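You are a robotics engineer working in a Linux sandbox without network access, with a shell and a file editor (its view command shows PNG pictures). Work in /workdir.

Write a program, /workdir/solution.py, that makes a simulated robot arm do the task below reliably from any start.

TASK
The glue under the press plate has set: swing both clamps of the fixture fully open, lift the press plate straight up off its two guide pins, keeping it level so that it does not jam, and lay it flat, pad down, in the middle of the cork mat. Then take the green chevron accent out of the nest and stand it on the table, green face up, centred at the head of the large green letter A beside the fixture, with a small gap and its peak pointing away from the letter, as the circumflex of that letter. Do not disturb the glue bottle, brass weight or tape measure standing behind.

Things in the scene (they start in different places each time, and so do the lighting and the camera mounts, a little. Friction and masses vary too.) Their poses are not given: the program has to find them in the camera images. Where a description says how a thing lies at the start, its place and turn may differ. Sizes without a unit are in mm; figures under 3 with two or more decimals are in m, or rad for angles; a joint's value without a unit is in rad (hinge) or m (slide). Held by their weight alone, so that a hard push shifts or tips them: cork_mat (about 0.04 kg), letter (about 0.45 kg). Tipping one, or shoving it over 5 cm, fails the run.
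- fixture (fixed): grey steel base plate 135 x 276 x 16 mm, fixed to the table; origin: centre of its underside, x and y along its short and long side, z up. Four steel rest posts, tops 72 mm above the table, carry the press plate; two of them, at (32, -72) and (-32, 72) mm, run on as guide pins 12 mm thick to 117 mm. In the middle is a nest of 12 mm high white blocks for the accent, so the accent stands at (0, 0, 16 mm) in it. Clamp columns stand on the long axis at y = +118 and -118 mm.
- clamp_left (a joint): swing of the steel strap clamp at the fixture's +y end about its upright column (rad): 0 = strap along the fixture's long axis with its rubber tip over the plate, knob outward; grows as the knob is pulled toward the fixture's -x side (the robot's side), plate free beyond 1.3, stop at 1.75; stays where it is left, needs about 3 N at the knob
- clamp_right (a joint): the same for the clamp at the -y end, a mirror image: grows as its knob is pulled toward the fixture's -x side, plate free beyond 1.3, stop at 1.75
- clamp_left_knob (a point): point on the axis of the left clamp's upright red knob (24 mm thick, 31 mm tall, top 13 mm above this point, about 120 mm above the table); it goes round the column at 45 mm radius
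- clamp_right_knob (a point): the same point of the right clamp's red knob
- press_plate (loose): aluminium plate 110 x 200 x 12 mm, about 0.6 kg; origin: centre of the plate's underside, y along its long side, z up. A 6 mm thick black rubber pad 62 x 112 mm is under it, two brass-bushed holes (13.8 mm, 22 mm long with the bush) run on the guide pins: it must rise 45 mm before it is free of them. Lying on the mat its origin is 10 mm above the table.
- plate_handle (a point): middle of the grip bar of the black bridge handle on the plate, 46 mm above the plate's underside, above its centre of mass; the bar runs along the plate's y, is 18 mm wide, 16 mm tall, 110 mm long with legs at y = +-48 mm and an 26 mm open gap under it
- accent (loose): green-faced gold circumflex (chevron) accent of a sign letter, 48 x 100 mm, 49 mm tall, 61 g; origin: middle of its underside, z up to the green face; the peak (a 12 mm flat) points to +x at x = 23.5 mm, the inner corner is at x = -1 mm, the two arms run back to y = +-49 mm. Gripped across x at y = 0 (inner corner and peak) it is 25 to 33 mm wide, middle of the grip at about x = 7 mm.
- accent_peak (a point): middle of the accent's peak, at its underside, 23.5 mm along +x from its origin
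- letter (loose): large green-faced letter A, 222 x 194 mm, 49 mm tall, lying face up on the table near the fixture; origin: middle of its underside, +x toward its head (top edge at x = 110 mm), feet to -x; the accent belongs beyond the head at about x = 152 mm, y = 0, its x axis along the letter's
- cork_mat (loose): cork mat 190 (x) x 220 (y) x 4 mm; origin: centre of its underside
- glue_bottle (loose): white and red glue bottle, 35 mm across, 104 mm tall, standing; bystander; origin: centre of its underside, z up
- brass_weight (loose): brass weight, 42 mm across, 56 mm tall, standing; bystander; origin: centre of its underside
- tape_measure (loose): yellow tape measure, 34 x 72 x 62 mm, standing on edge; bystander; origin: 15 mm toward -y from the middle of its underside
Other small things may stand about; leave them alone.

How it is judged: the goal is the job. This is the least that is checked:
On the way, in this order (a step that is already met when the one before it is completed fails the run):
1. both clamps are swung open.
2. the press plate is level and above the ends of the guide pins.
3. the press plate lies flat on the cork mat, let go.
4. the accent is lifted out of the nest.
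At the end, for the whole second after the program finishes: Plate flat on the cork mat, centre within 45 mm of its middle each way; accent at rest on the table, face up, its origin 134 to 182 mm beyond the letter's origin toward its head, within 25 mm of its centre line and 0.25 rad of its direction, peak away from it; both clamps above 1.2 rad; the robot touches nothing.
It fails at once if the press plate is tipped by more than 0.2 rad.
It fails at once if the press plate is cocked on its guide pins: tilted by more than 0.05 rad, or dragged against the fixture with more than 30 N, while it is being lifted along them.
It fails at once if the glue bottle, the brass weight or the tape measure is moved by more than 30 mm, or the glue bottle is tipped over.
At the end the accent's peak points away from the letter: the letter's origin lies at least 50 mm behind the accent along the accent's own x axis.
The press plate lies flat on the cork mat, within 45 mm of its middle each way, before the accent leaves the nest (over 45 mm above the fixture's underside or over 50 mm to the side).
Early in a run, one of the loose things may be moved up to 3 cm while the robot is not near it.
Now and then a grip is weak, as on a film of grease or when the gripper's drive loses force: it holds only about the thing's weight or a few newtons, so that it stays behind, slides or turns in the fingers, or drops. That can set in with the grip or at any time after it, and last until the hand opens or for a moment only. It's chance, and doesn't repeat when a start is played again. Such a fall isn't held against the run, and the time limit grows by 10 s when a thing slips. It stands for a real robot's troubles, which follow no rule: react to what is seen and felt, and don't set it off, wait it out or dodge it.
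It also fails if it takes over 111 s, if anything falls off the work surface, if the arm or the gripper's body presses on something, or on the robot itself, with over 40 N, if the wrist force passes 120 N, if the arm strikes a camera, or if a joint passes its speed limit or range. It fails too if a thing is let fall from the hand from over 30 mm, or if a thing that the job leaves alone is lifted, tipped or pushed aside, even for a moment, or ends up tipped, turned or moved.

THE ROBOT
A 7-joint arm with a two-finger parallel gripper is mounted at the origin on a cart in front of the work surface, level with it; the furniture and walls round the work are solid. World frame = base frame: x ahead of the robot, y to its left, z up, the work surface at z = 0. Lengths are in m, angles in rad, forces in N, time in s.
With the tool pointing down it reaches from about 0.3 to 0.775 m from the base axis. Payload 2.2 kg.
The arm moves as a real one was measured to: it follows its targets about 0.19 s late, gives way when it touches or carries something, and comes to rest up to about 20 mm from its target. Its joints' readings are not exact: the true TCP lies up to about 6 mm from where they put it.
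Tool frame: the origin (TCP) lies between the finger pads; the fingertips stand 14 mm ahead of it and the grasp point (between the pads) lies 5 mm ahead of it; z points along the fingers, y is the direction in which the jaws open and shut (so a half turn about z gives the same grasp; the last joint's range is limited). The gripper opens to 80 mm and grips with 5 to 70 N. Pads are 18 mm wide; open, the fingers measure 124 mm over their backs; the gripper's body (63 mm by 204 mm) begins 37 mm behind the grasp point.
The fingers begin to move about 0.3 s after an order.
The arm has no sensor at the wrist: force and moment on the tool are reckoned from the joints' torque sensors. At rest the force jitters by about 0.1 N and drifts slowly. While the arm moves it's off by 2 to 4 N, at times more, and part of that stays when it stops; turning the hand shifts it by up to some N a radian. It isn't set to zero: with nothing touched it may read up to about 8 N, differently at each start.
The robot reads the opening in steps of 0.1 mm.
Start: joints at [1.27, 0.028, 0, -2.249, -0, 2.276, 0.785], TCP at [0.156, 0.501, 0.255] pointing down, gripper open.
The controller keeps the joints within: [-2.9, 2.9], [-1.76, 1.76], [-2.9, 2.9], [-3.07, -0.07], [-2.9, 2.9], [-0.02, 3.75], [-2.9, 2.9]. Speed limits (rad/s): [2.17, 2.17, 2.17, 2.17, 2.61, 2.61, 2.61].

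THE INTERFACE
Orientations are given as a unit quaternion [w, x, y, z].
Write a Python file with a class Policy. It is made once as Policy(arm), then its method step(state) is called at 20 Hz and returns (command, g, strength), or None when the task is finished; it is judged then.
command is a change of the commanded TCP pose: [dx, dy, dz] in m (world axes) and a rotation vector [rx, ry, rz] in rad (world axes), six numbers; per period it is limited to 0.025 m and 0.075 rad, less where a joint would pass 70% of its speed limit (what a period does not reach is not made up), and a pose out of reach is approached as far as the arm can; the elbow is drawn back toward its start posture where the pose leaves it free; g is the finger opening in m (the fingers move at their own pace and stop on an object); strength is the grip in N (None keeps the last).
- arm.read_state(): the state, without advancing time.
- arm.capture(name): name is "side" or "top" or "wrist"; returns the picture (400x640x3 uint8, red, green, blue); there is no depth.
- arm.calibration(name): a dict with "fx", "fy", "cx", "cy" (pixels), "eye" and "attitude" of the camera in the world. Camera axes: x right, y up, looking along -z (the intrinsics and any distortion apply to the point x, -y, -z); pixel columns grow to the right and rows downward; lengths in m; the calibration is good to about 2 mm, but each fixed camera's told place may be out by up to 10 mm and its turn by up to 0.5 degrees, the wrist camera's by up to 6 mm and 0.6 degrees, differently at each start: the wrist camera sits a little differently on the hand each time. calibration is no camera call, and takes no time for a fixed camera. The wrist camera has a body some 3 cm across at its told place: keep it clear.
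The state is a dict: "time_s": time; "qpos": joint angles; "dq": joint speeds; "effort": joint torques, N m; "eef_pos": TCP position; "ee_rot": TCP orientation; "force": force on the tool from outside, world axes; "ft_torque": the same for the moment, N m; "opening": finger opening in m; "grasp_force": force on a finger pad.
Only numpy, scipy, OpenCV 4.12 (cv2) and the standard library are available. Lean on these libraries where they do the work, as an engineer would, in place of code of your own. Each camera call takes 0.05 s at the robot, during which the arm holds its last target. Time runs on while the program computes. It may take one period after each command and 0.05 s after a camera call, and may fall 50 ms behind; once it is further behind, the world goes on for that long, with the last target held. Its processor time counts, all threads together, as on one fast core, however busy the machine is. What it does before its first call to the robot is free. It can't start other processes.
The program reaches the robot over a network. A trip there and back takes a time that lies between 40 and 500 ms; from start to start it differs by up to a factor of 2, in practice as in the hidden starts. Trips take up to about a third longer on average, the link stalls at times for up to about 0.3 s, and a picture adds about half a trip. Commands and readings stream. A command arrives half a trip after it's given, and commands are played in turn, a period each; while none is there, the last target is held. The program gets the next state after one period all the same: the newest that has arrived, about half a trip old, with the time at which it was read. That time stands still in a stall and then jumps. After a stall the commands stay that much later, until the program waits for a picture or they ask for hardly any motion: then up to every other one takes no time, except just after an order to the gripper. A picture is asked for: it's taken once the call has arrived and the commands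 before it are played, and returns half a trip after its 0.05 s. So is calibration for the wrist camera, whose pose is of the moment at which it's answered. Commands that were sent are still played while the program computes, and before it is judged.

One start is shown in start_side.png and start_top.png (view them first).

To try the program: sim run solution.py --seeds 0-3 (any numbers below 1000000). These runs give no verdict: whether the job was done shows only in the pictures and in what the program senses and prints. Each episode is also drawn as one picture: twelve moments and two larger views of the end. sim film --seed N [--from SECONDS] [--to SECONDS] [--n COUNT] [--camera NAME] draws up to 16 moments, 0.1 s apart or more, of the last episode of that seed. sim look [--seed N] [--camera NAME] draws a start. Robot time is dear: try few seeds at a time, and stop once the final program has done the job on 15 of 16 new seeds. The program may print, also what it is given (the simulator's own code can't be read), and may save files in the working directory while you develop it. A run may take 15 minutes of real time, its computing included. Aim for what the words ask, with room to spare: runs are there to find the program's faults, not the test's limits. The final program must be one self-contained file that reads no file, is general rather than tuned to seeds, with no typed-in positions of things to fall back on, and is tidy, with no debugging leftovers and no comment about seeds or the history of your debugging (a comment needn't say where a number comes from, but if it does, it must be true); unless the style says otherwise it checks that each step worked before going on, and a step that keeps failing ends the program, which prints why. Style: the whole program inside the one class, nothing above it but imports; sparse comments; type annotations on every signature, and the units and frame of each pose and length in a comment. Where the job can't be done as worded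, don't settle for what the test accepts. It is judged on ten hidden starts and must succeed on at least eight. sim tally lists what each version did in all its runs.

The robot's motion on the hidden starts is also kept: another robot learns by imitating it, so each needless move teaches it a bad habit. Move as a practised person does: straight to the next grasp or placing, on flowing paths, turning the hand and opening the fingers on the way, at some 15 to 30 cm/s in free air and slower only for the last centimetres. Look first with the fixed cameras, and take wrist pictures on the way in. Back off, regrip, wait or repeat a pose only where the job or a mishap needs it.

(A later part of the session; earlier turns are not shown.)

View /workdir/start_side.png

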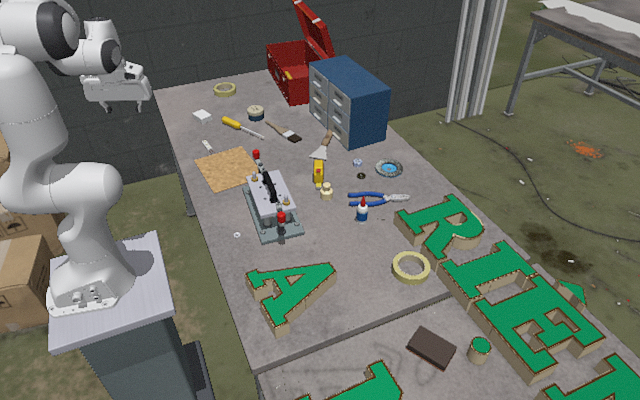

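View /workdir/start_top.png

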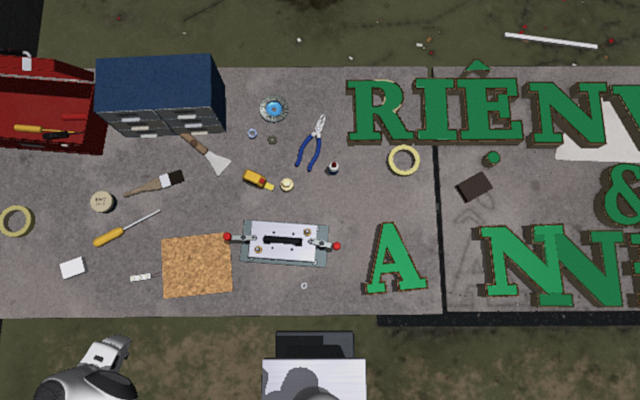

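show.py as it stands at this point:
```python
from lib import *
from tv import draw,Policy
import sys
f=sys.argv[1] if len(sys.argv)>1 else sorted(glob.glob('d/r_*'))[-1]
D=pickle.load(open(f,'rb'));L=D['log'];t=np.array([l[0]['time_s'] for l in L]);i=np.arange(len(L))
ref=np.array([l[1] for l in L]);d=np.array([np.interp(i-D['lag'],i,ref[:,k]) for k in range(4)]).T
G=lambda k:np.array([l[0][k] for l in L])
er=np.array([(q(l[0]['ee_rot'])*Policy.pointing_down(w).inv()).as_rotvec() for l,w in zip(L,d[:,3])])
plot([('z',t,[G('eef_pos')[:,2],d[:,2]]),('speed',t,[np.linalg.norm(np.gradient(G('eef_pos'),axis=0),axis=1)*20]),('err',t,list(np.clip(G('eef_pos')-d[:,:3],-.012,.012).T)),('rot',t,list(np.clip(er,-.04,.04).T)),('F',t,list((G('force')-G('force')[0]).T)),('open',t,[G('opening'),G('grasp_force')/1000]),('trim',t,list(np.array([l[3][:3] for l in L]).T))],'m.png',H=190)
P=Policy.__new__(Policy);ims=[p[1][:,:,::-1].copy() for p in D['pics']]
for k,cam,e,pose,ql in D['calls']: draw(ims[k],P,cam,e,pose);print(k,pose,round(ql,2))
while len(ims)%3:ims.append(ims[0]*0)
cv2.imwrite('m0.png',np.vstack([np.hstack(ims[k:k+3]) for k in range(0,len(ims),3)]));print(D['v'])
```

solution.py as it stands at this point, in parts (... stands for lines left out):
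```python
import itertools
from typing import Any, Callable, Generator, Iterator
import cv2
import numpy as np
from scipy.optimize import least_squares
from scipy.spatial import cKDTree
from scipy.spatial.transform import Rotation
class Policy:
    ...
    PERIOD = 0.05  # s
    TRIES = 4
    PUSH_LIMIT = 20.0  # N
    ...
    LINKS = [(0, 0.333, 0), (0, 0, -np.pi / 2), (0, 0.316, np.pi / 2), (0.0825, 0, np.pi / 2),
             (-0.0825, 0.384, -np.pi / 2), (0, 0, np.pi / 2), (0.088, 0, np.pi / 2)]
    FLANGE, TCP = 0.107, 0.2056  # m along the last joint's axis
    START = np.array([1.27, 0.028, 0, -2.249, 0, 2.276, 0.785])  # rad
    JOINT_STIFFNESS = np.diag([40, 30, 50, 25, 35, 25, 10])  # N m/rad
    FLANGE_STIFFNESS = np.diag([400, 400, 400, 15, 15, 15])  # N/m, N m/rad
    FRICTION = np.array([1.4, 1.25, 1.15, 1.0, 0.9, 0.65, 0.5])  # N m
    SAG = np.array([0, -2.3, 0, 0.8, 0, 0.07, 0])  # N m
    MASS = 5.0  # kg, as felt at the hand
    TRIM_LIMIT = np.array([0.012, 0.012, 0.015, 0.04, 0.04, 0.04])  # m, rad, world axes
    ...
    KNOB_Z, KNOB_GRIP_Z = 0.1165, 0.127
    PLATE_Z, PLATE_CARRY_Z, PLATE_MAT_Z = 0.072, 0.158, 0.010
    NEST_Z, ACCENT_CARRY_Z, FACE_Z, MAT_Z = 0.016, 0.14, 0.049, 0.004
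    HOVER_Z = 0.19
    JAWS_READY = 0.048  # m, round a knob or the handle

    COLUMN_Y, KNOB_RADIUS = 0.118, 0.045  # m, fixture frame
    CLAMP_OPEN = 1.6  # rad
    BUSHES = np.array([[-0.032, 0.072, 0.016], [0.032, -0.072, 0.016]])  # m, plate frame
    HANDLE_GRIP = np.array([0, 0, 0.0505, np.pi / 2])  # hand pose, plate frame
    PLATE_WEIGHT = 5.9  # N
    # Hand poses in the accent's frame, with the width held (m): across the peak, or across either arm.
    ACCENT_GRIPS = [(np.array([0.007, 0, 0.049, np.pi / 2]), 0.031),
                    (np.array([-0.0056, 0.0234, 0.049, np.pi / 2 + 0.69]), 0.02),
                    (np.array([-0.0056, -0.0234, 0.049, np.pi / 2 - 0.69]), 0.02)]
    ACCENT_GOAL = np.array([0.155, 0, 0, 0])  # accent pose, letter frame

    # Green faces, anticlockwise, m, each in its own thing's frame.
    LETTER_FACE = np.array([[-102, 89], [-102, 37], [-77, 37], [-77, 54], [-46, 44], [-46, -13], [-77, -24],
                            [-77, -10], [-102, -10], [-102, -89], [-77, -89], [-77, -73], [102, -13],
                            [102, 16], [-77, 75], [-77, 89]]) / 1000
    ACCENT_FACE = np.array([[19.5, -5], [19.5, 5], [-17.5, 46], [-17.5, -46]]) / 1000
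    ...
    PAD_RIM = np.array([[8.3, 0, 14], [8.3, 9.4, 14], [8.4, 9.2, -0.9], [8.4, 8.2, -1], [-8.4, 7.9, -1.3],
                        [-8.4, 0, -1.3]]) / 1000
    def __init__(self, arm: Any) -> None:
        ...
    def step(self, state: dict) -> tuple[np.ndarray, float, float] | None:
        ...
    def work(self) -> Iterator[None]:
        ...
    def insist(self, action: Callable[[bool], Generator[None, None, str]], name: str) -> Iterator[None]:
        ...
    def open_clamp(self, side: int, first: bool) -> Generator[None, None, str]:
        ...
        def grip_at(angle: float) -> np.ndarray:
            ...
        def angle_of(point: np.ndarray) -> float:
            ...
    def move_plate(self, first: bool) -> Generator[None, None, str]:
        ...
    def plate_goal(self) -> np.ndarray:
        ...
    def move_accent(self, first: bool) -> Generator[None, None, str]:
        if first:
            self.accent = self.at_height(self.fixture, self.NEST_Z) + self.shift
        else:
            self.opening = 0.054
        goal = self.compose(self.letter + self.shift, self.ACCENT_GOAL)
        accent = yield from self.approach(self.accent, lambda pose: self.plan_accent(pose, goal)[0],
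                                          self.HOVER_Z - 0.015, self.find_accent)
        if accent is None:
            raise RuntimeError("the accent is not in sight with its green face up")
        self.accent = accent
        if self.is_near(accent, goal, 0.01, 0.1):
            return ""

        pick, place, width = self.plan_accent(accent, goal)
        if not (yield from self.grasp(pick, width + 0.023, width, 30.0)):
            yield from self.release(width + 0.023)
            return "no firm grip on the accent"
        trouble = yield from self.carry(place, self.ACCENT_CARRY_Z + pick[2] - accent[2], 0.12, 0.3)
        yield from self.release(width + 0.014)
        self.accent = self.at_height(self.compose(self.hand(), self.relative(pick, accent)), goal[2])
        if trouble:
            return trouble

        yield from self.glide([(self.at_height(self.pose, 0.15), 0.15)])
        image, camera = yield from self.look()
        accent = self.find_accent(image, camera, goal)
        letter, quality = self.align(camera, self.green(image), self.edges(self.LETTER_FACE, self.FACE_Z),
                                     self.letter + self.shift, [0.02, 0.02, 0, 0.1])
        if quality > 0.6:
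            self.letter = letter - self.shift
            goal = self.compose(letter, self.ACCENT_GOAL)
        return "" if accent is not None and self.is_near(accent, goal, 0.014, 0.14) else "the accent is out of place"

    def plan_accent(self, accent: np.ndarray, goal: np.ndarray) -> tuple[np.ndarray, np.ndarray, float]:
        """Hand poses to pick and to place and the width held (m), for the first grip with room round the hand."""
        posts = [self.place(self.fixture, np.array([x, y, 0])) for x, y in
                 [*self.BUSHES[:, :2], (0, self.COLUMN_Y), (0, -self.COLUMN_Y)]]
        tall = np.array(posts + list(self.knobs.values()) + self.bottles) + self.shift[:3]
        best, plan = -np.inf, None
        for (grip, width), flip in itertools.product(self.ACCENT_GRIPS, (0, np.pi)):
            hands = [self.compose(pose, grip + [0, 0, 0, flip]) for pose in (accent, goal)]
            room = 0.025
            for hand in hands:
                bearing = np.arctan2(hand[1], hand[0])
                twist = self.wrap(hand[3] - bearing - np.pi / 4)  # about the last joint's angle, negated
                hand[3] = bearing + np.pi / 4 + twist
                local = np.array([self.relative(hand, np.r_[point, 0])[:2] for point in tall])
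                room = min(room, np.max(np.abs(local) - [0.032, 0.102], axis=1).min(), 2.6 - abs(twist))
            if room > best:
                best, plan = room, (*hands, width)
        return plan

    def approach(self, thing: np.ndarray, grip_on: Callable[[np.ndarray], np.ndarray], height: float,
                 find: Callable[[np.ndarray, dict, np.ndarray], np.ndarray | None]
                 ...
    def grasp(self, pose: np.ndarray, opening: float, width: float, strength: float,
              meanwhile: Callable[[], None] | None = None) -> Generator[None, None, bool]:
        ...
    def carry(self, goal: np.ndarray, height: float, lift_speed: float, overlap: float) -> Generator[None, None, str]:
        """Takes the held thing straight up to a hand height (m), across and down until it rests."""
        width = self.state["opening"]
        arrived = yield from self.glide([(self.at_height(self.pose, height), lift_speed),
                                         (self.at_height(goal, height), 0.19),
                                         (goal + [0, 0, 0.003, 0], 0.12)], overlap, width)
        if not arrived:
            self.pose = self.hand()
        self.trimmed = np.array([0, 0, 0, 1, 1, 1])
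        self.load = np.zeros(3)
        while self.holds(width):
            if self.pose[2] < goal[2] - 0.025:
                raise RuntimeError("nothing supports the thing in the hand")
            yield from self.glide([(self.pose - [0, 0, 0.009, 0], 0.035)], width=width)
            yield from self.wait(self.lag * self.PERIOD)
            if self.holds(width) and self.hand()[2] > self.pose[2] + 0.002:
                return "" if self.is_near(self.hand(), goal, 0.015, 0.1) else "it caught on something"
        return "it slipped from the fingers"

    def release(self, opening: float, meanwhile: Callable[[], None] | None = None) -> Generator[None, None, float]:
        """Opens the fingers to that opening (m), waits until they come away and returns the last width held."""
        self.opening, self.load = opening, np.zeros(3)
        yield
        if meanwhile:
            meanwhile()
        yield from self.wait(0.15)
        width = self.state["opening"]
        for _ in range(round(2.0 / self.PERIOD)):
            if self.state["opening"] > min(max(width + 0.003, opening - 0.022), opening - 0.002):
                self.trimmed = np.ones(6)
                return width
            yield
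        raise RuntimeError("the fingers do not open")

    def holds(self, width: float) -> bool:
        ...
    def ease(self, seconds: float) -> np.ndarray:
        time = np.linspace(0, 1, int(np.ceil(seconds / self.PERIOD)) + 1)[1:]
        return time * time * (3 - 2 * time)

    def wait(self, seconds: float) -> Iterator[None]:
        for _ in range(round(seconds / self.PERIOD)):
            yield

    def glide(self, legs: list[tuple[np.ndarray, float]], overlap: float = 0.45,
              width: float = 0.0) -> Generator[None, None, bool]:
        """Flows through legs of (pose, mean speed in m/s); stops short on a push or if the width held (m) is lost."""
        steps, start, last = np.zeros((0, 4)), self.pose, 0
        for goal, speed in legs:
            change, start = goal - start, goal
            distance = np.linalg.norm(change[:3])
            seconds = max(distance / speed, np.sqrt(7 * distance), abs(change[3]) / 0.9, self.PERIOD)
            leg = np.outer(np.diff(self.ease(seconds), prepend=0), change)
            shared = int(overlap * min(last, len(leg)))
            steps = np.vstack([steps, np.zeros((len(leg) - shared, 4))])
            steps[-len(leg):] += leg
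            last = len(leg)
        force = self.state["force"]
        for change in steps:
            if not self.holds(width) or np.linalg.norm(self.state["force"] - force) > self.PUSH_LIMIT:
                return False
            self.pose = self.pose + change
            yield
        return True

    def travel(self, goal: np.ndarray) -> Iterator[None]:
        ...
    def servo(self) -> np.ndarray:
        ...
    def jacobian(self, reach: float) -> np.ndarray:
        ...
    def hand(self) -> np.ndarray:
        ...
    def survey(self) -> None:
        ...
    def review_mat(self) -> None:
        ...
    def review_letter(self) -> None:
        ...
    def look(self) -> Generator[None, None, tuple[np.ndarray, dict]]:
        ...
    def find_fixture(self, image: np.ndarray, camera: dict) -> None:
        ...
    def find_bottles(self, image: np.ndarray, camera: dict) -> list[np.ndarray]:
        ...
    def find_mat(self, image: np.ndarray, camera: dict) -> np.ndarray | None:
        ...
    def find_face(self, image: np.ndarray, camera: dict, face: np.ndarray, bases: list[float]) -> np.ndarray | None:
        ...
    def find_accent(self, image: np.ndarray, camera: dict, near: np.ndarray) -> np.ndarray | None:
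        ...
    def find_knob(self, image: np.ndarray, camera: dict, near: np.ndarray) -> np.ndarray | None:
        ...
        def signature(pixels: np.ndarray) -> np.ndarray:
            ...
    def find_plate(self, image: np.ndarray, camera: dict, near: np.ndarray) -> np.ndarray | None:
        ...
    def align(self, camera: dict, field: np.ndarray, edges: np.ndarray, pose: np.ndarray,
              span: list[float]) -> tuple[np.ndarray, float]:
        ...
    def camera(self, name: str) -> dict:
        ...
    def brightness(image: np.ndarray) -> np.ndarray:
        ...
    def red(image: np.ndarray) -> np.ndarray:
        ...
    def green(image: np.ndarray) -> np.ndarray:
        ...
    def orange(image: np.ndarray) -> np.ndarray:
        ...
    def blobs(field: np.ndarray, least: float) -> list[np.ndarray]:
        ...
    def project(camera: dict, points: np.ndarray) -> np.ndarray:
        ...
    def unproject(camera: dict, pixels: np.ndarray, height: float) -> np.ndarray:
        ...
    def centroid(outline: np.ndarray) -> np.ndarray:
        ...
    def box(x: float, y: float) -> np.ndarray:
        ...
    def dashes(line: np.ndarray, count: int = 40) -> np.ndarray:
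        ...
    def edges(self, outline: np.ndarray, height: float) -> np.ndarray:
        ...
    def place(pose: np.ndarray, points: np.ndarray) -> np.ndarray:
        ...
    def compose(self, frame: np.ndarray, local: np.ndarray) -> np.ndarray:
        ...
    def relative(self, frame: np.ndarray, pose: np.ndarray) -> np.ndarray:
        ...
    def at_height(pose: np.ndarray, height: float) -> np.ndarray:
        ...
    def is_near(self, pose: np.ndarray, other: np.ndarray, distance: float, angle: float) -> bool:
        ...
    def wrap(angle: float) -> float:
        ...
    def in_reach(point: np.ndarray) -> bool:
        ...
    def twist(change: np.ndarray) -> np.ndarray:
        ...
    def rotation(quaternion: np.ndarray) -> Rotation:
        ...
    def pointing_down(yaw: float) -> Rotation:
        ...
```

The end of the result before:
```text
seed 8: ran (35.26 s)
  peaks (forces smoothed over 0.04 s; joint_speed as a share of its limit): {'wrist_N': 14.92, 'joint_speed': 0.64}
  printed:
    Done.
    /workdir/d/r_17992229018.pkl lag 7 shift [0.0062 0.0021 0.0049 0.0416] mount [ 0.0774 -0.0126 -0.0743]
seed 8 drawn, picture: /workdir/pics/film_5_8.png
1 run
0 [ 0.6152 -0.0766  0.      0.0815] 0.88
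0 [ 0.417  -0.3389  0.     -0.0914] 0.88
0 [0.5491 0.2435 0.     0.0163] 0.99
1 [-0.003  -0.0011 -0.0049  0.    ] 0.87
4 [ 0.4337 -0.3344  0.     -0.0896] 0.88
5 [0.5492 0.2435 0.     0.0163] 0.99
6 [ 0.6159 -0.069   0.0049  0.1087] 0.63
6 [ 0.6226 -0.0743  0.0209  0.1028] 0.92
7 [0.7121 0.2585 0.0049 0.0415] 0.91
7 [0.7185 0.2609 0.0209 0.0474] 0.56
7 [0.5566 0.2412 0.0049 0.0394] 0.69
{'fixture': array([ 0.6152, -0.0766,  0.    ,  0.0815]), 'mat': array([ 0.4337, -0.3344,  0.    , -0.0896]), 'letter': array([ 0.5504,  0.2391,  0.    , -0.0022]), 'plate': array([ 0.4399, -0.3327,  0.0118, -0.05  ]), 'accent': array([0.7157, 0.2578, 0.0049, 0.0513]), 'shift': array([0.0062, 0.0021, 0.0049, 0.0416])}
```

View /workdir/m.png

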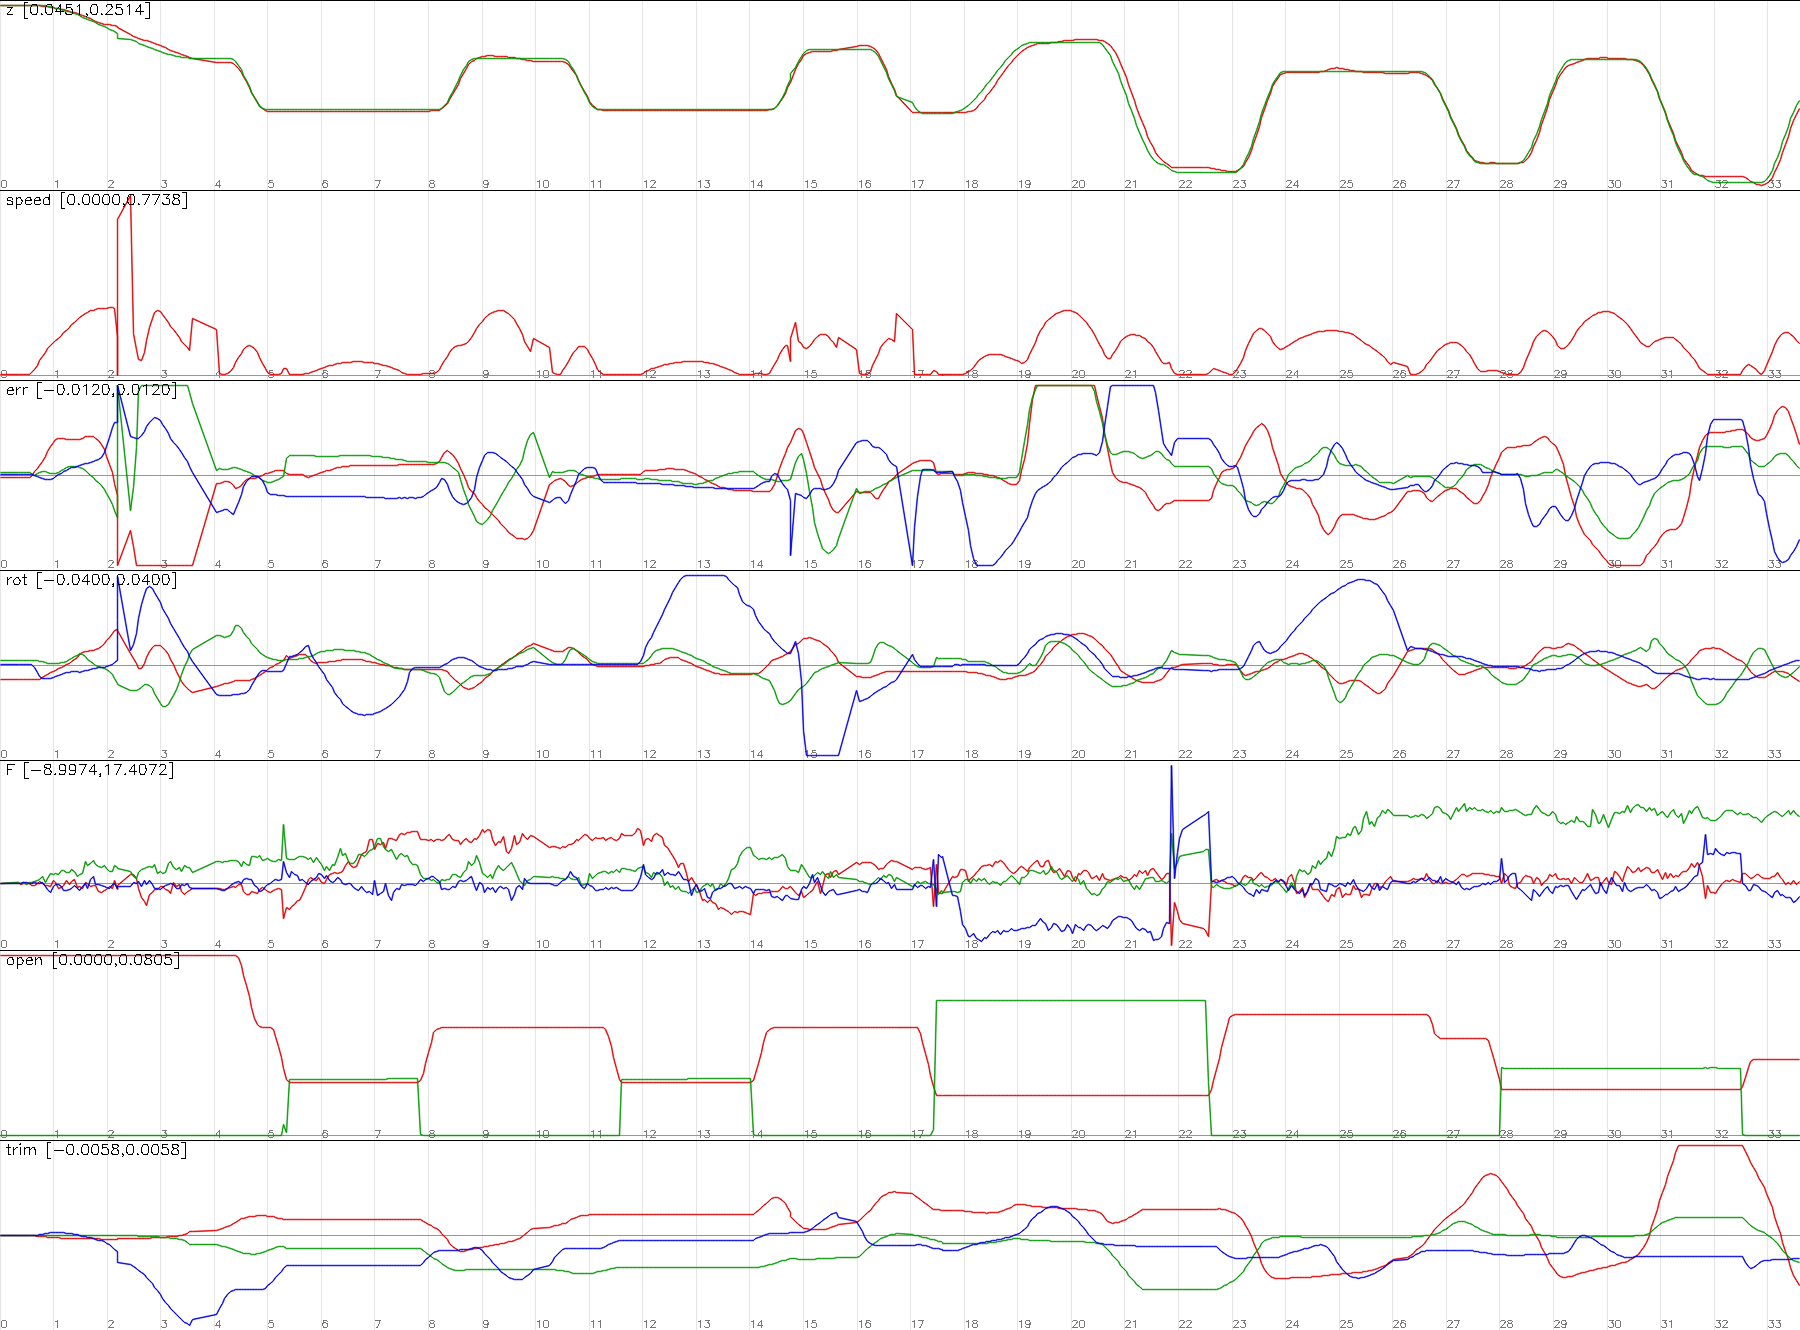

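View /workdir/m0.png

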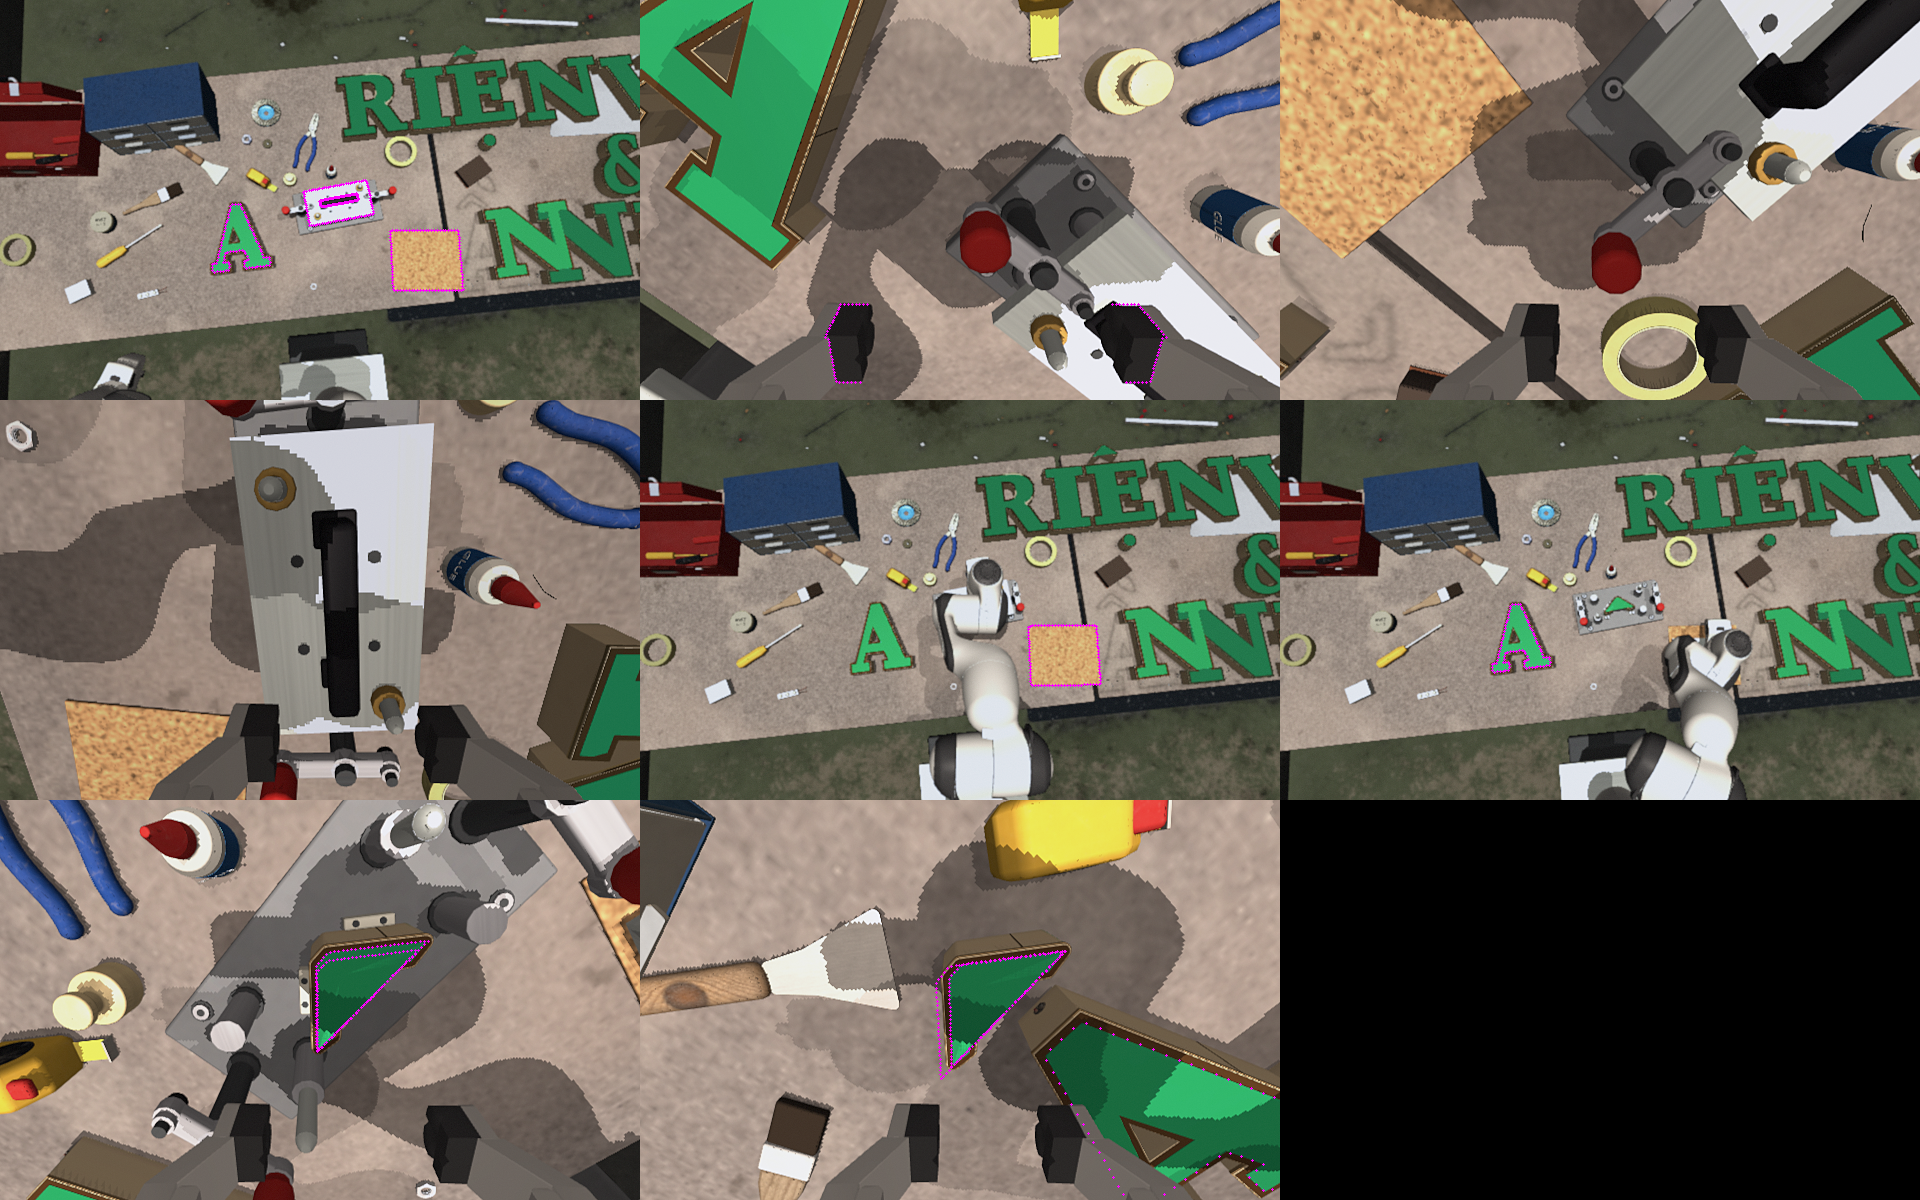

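```bash
cd /workdir; cat > ed.py <<'E'
s=open('solution.py').read()
def rep(a,b):
    global s
    assert s.count(a)==1,a
    s=s.replace(a,b)
def between(a,b,new):
    global s
    i=s.index(a);j=s.index(b,i);s=s[:i]+new+s[j:]
def save(): open('solution.py','w').write(s); open('dev.py','w').write(s+open('wrap.txt').read())
E
python3 - <<'E'
exec(open('ed.py').read())
rep("room = 0.025","room = 0.018")
rep("goal = self.compose(self.letter + self.shift, self.ACCENT_GOAL)\n        accent","goal = self.compose(self.letter, self.ACCENT_GOAL) + self.shift\n        accent")
rep("[0.155, 0, 0, 0]","[0.153, 0, 0, 0]")
between("        if not arrived:","    def release",'''        if not arrived:
            self.pose = self.hand()
        self.trimmed = np.array([0, 0, 0, 1, 1, 1])
        while self.holds(width):
            if self.pose[2] < goal[2] - 0.03:
                raise RuntimeError("nothing supports the thing in the hand")
            yield from self.glide([(self.pose - [0, 0, 0.01, 0], 0.03)], width=width)
            yield from self.settle()
            if self.holds(width) and self.hand()[2] > self.pose[2] + 0.003:
                self.pose = self.at_height(self.pose, self.hand()[2] - 0.002)
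                return "" if self.is_near(self.hand(), goal, 0.015, 0.1) else "it caught on something"
        return "it slipped from the fingers"

''')
rep("    def glide(",'''    def settle(self) -> Iterator[None]:
        """Waits until the last command shows in the readings and the hand has stopped."""
        yield from self.wait((self.lag - 1) * self.PERIOD)
        for _ in range(round(0.6 / self.PERIOD)):
            if np.linalg.norm(self.jacobian(self.TCP)[:3] @ self.state["dq"]) < 0.008:
                return
            yield

    def glide(''')
rep('''        force = self.state["force"]
        for change in steps:
            if not self.holds(width) or np.linalg.norm(self.state["force"] - force) > self.PUSH_LIMIT:
''','''        force, yaw = self.state["force"], self.pose[3]
        for change in steps:
            limit = self.PUSH_LIMIT + 6 * abs(self.pose[3] - yaw)  # turning the hand shifts the force reading
            if not self.holds(width) or np.linalg.norm(self.state["force"] - force) > limit:
''')
save()
E
sed 's/CLAMP_OPEN = 1.6 /CLAMP_OPEN = 1.76 /;s/TRIES = 4/TRIES = 1/' dev.py > dev_stop.py; sim run dev_stop.py --seeds 5; python3 show.py
```

View /workdir/m.png

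View /workdir/m0.png

```text
seed 5: ran (21.86 s)
  peaks (forces smoothed over 0.04 s; joint_speed as a share of its limit): {'wrist_N': 28.87, 'joint_speed': 0.51}
  printed:
    20.3 s, laying the press plate on the mat: it caught on something
    Stopped: laying the press plate on the mat failed 1 times
    /workdir/d/r_17992230550.pkl lag 9 shift [0.007  0.0022 0.0026 0.0497] mount [ 0.0721 -0.0163 -0.0784]
seed 5 drawn, picture: /workdir/pics/film_6_5.png
1 run
0 [ 0.5093  0.0782  0.     -0.0732] 0.89
0 [ 0.4024  0.3697  0.     -0.0621] 0.87
0 [ 0.4171 -0.2396  0.     -0.0133] 0.99
1 [ 0.0023  0.0026 -0.0009  0.    ] 0.93
4 [ 0.4211  0.3564  0.     -0.0584] 0.86
{'fixture': array([ 0.5093,  0.0782,  0.    , -0.0732]), 'mat': array([ 0.4211,  0.3564,  0.    , -0.0584]), 'letter': array([ 0.4171, -0.2396,  0.    , -0.0133]), 'plate': array([ 0.5166,  0.0787,  0.0746, -0.0235]), 'accent': array([0., 0., 0., 0.]), 'shift': array([0.007 , 0.0022, 0.0026, 0.0497])}
```

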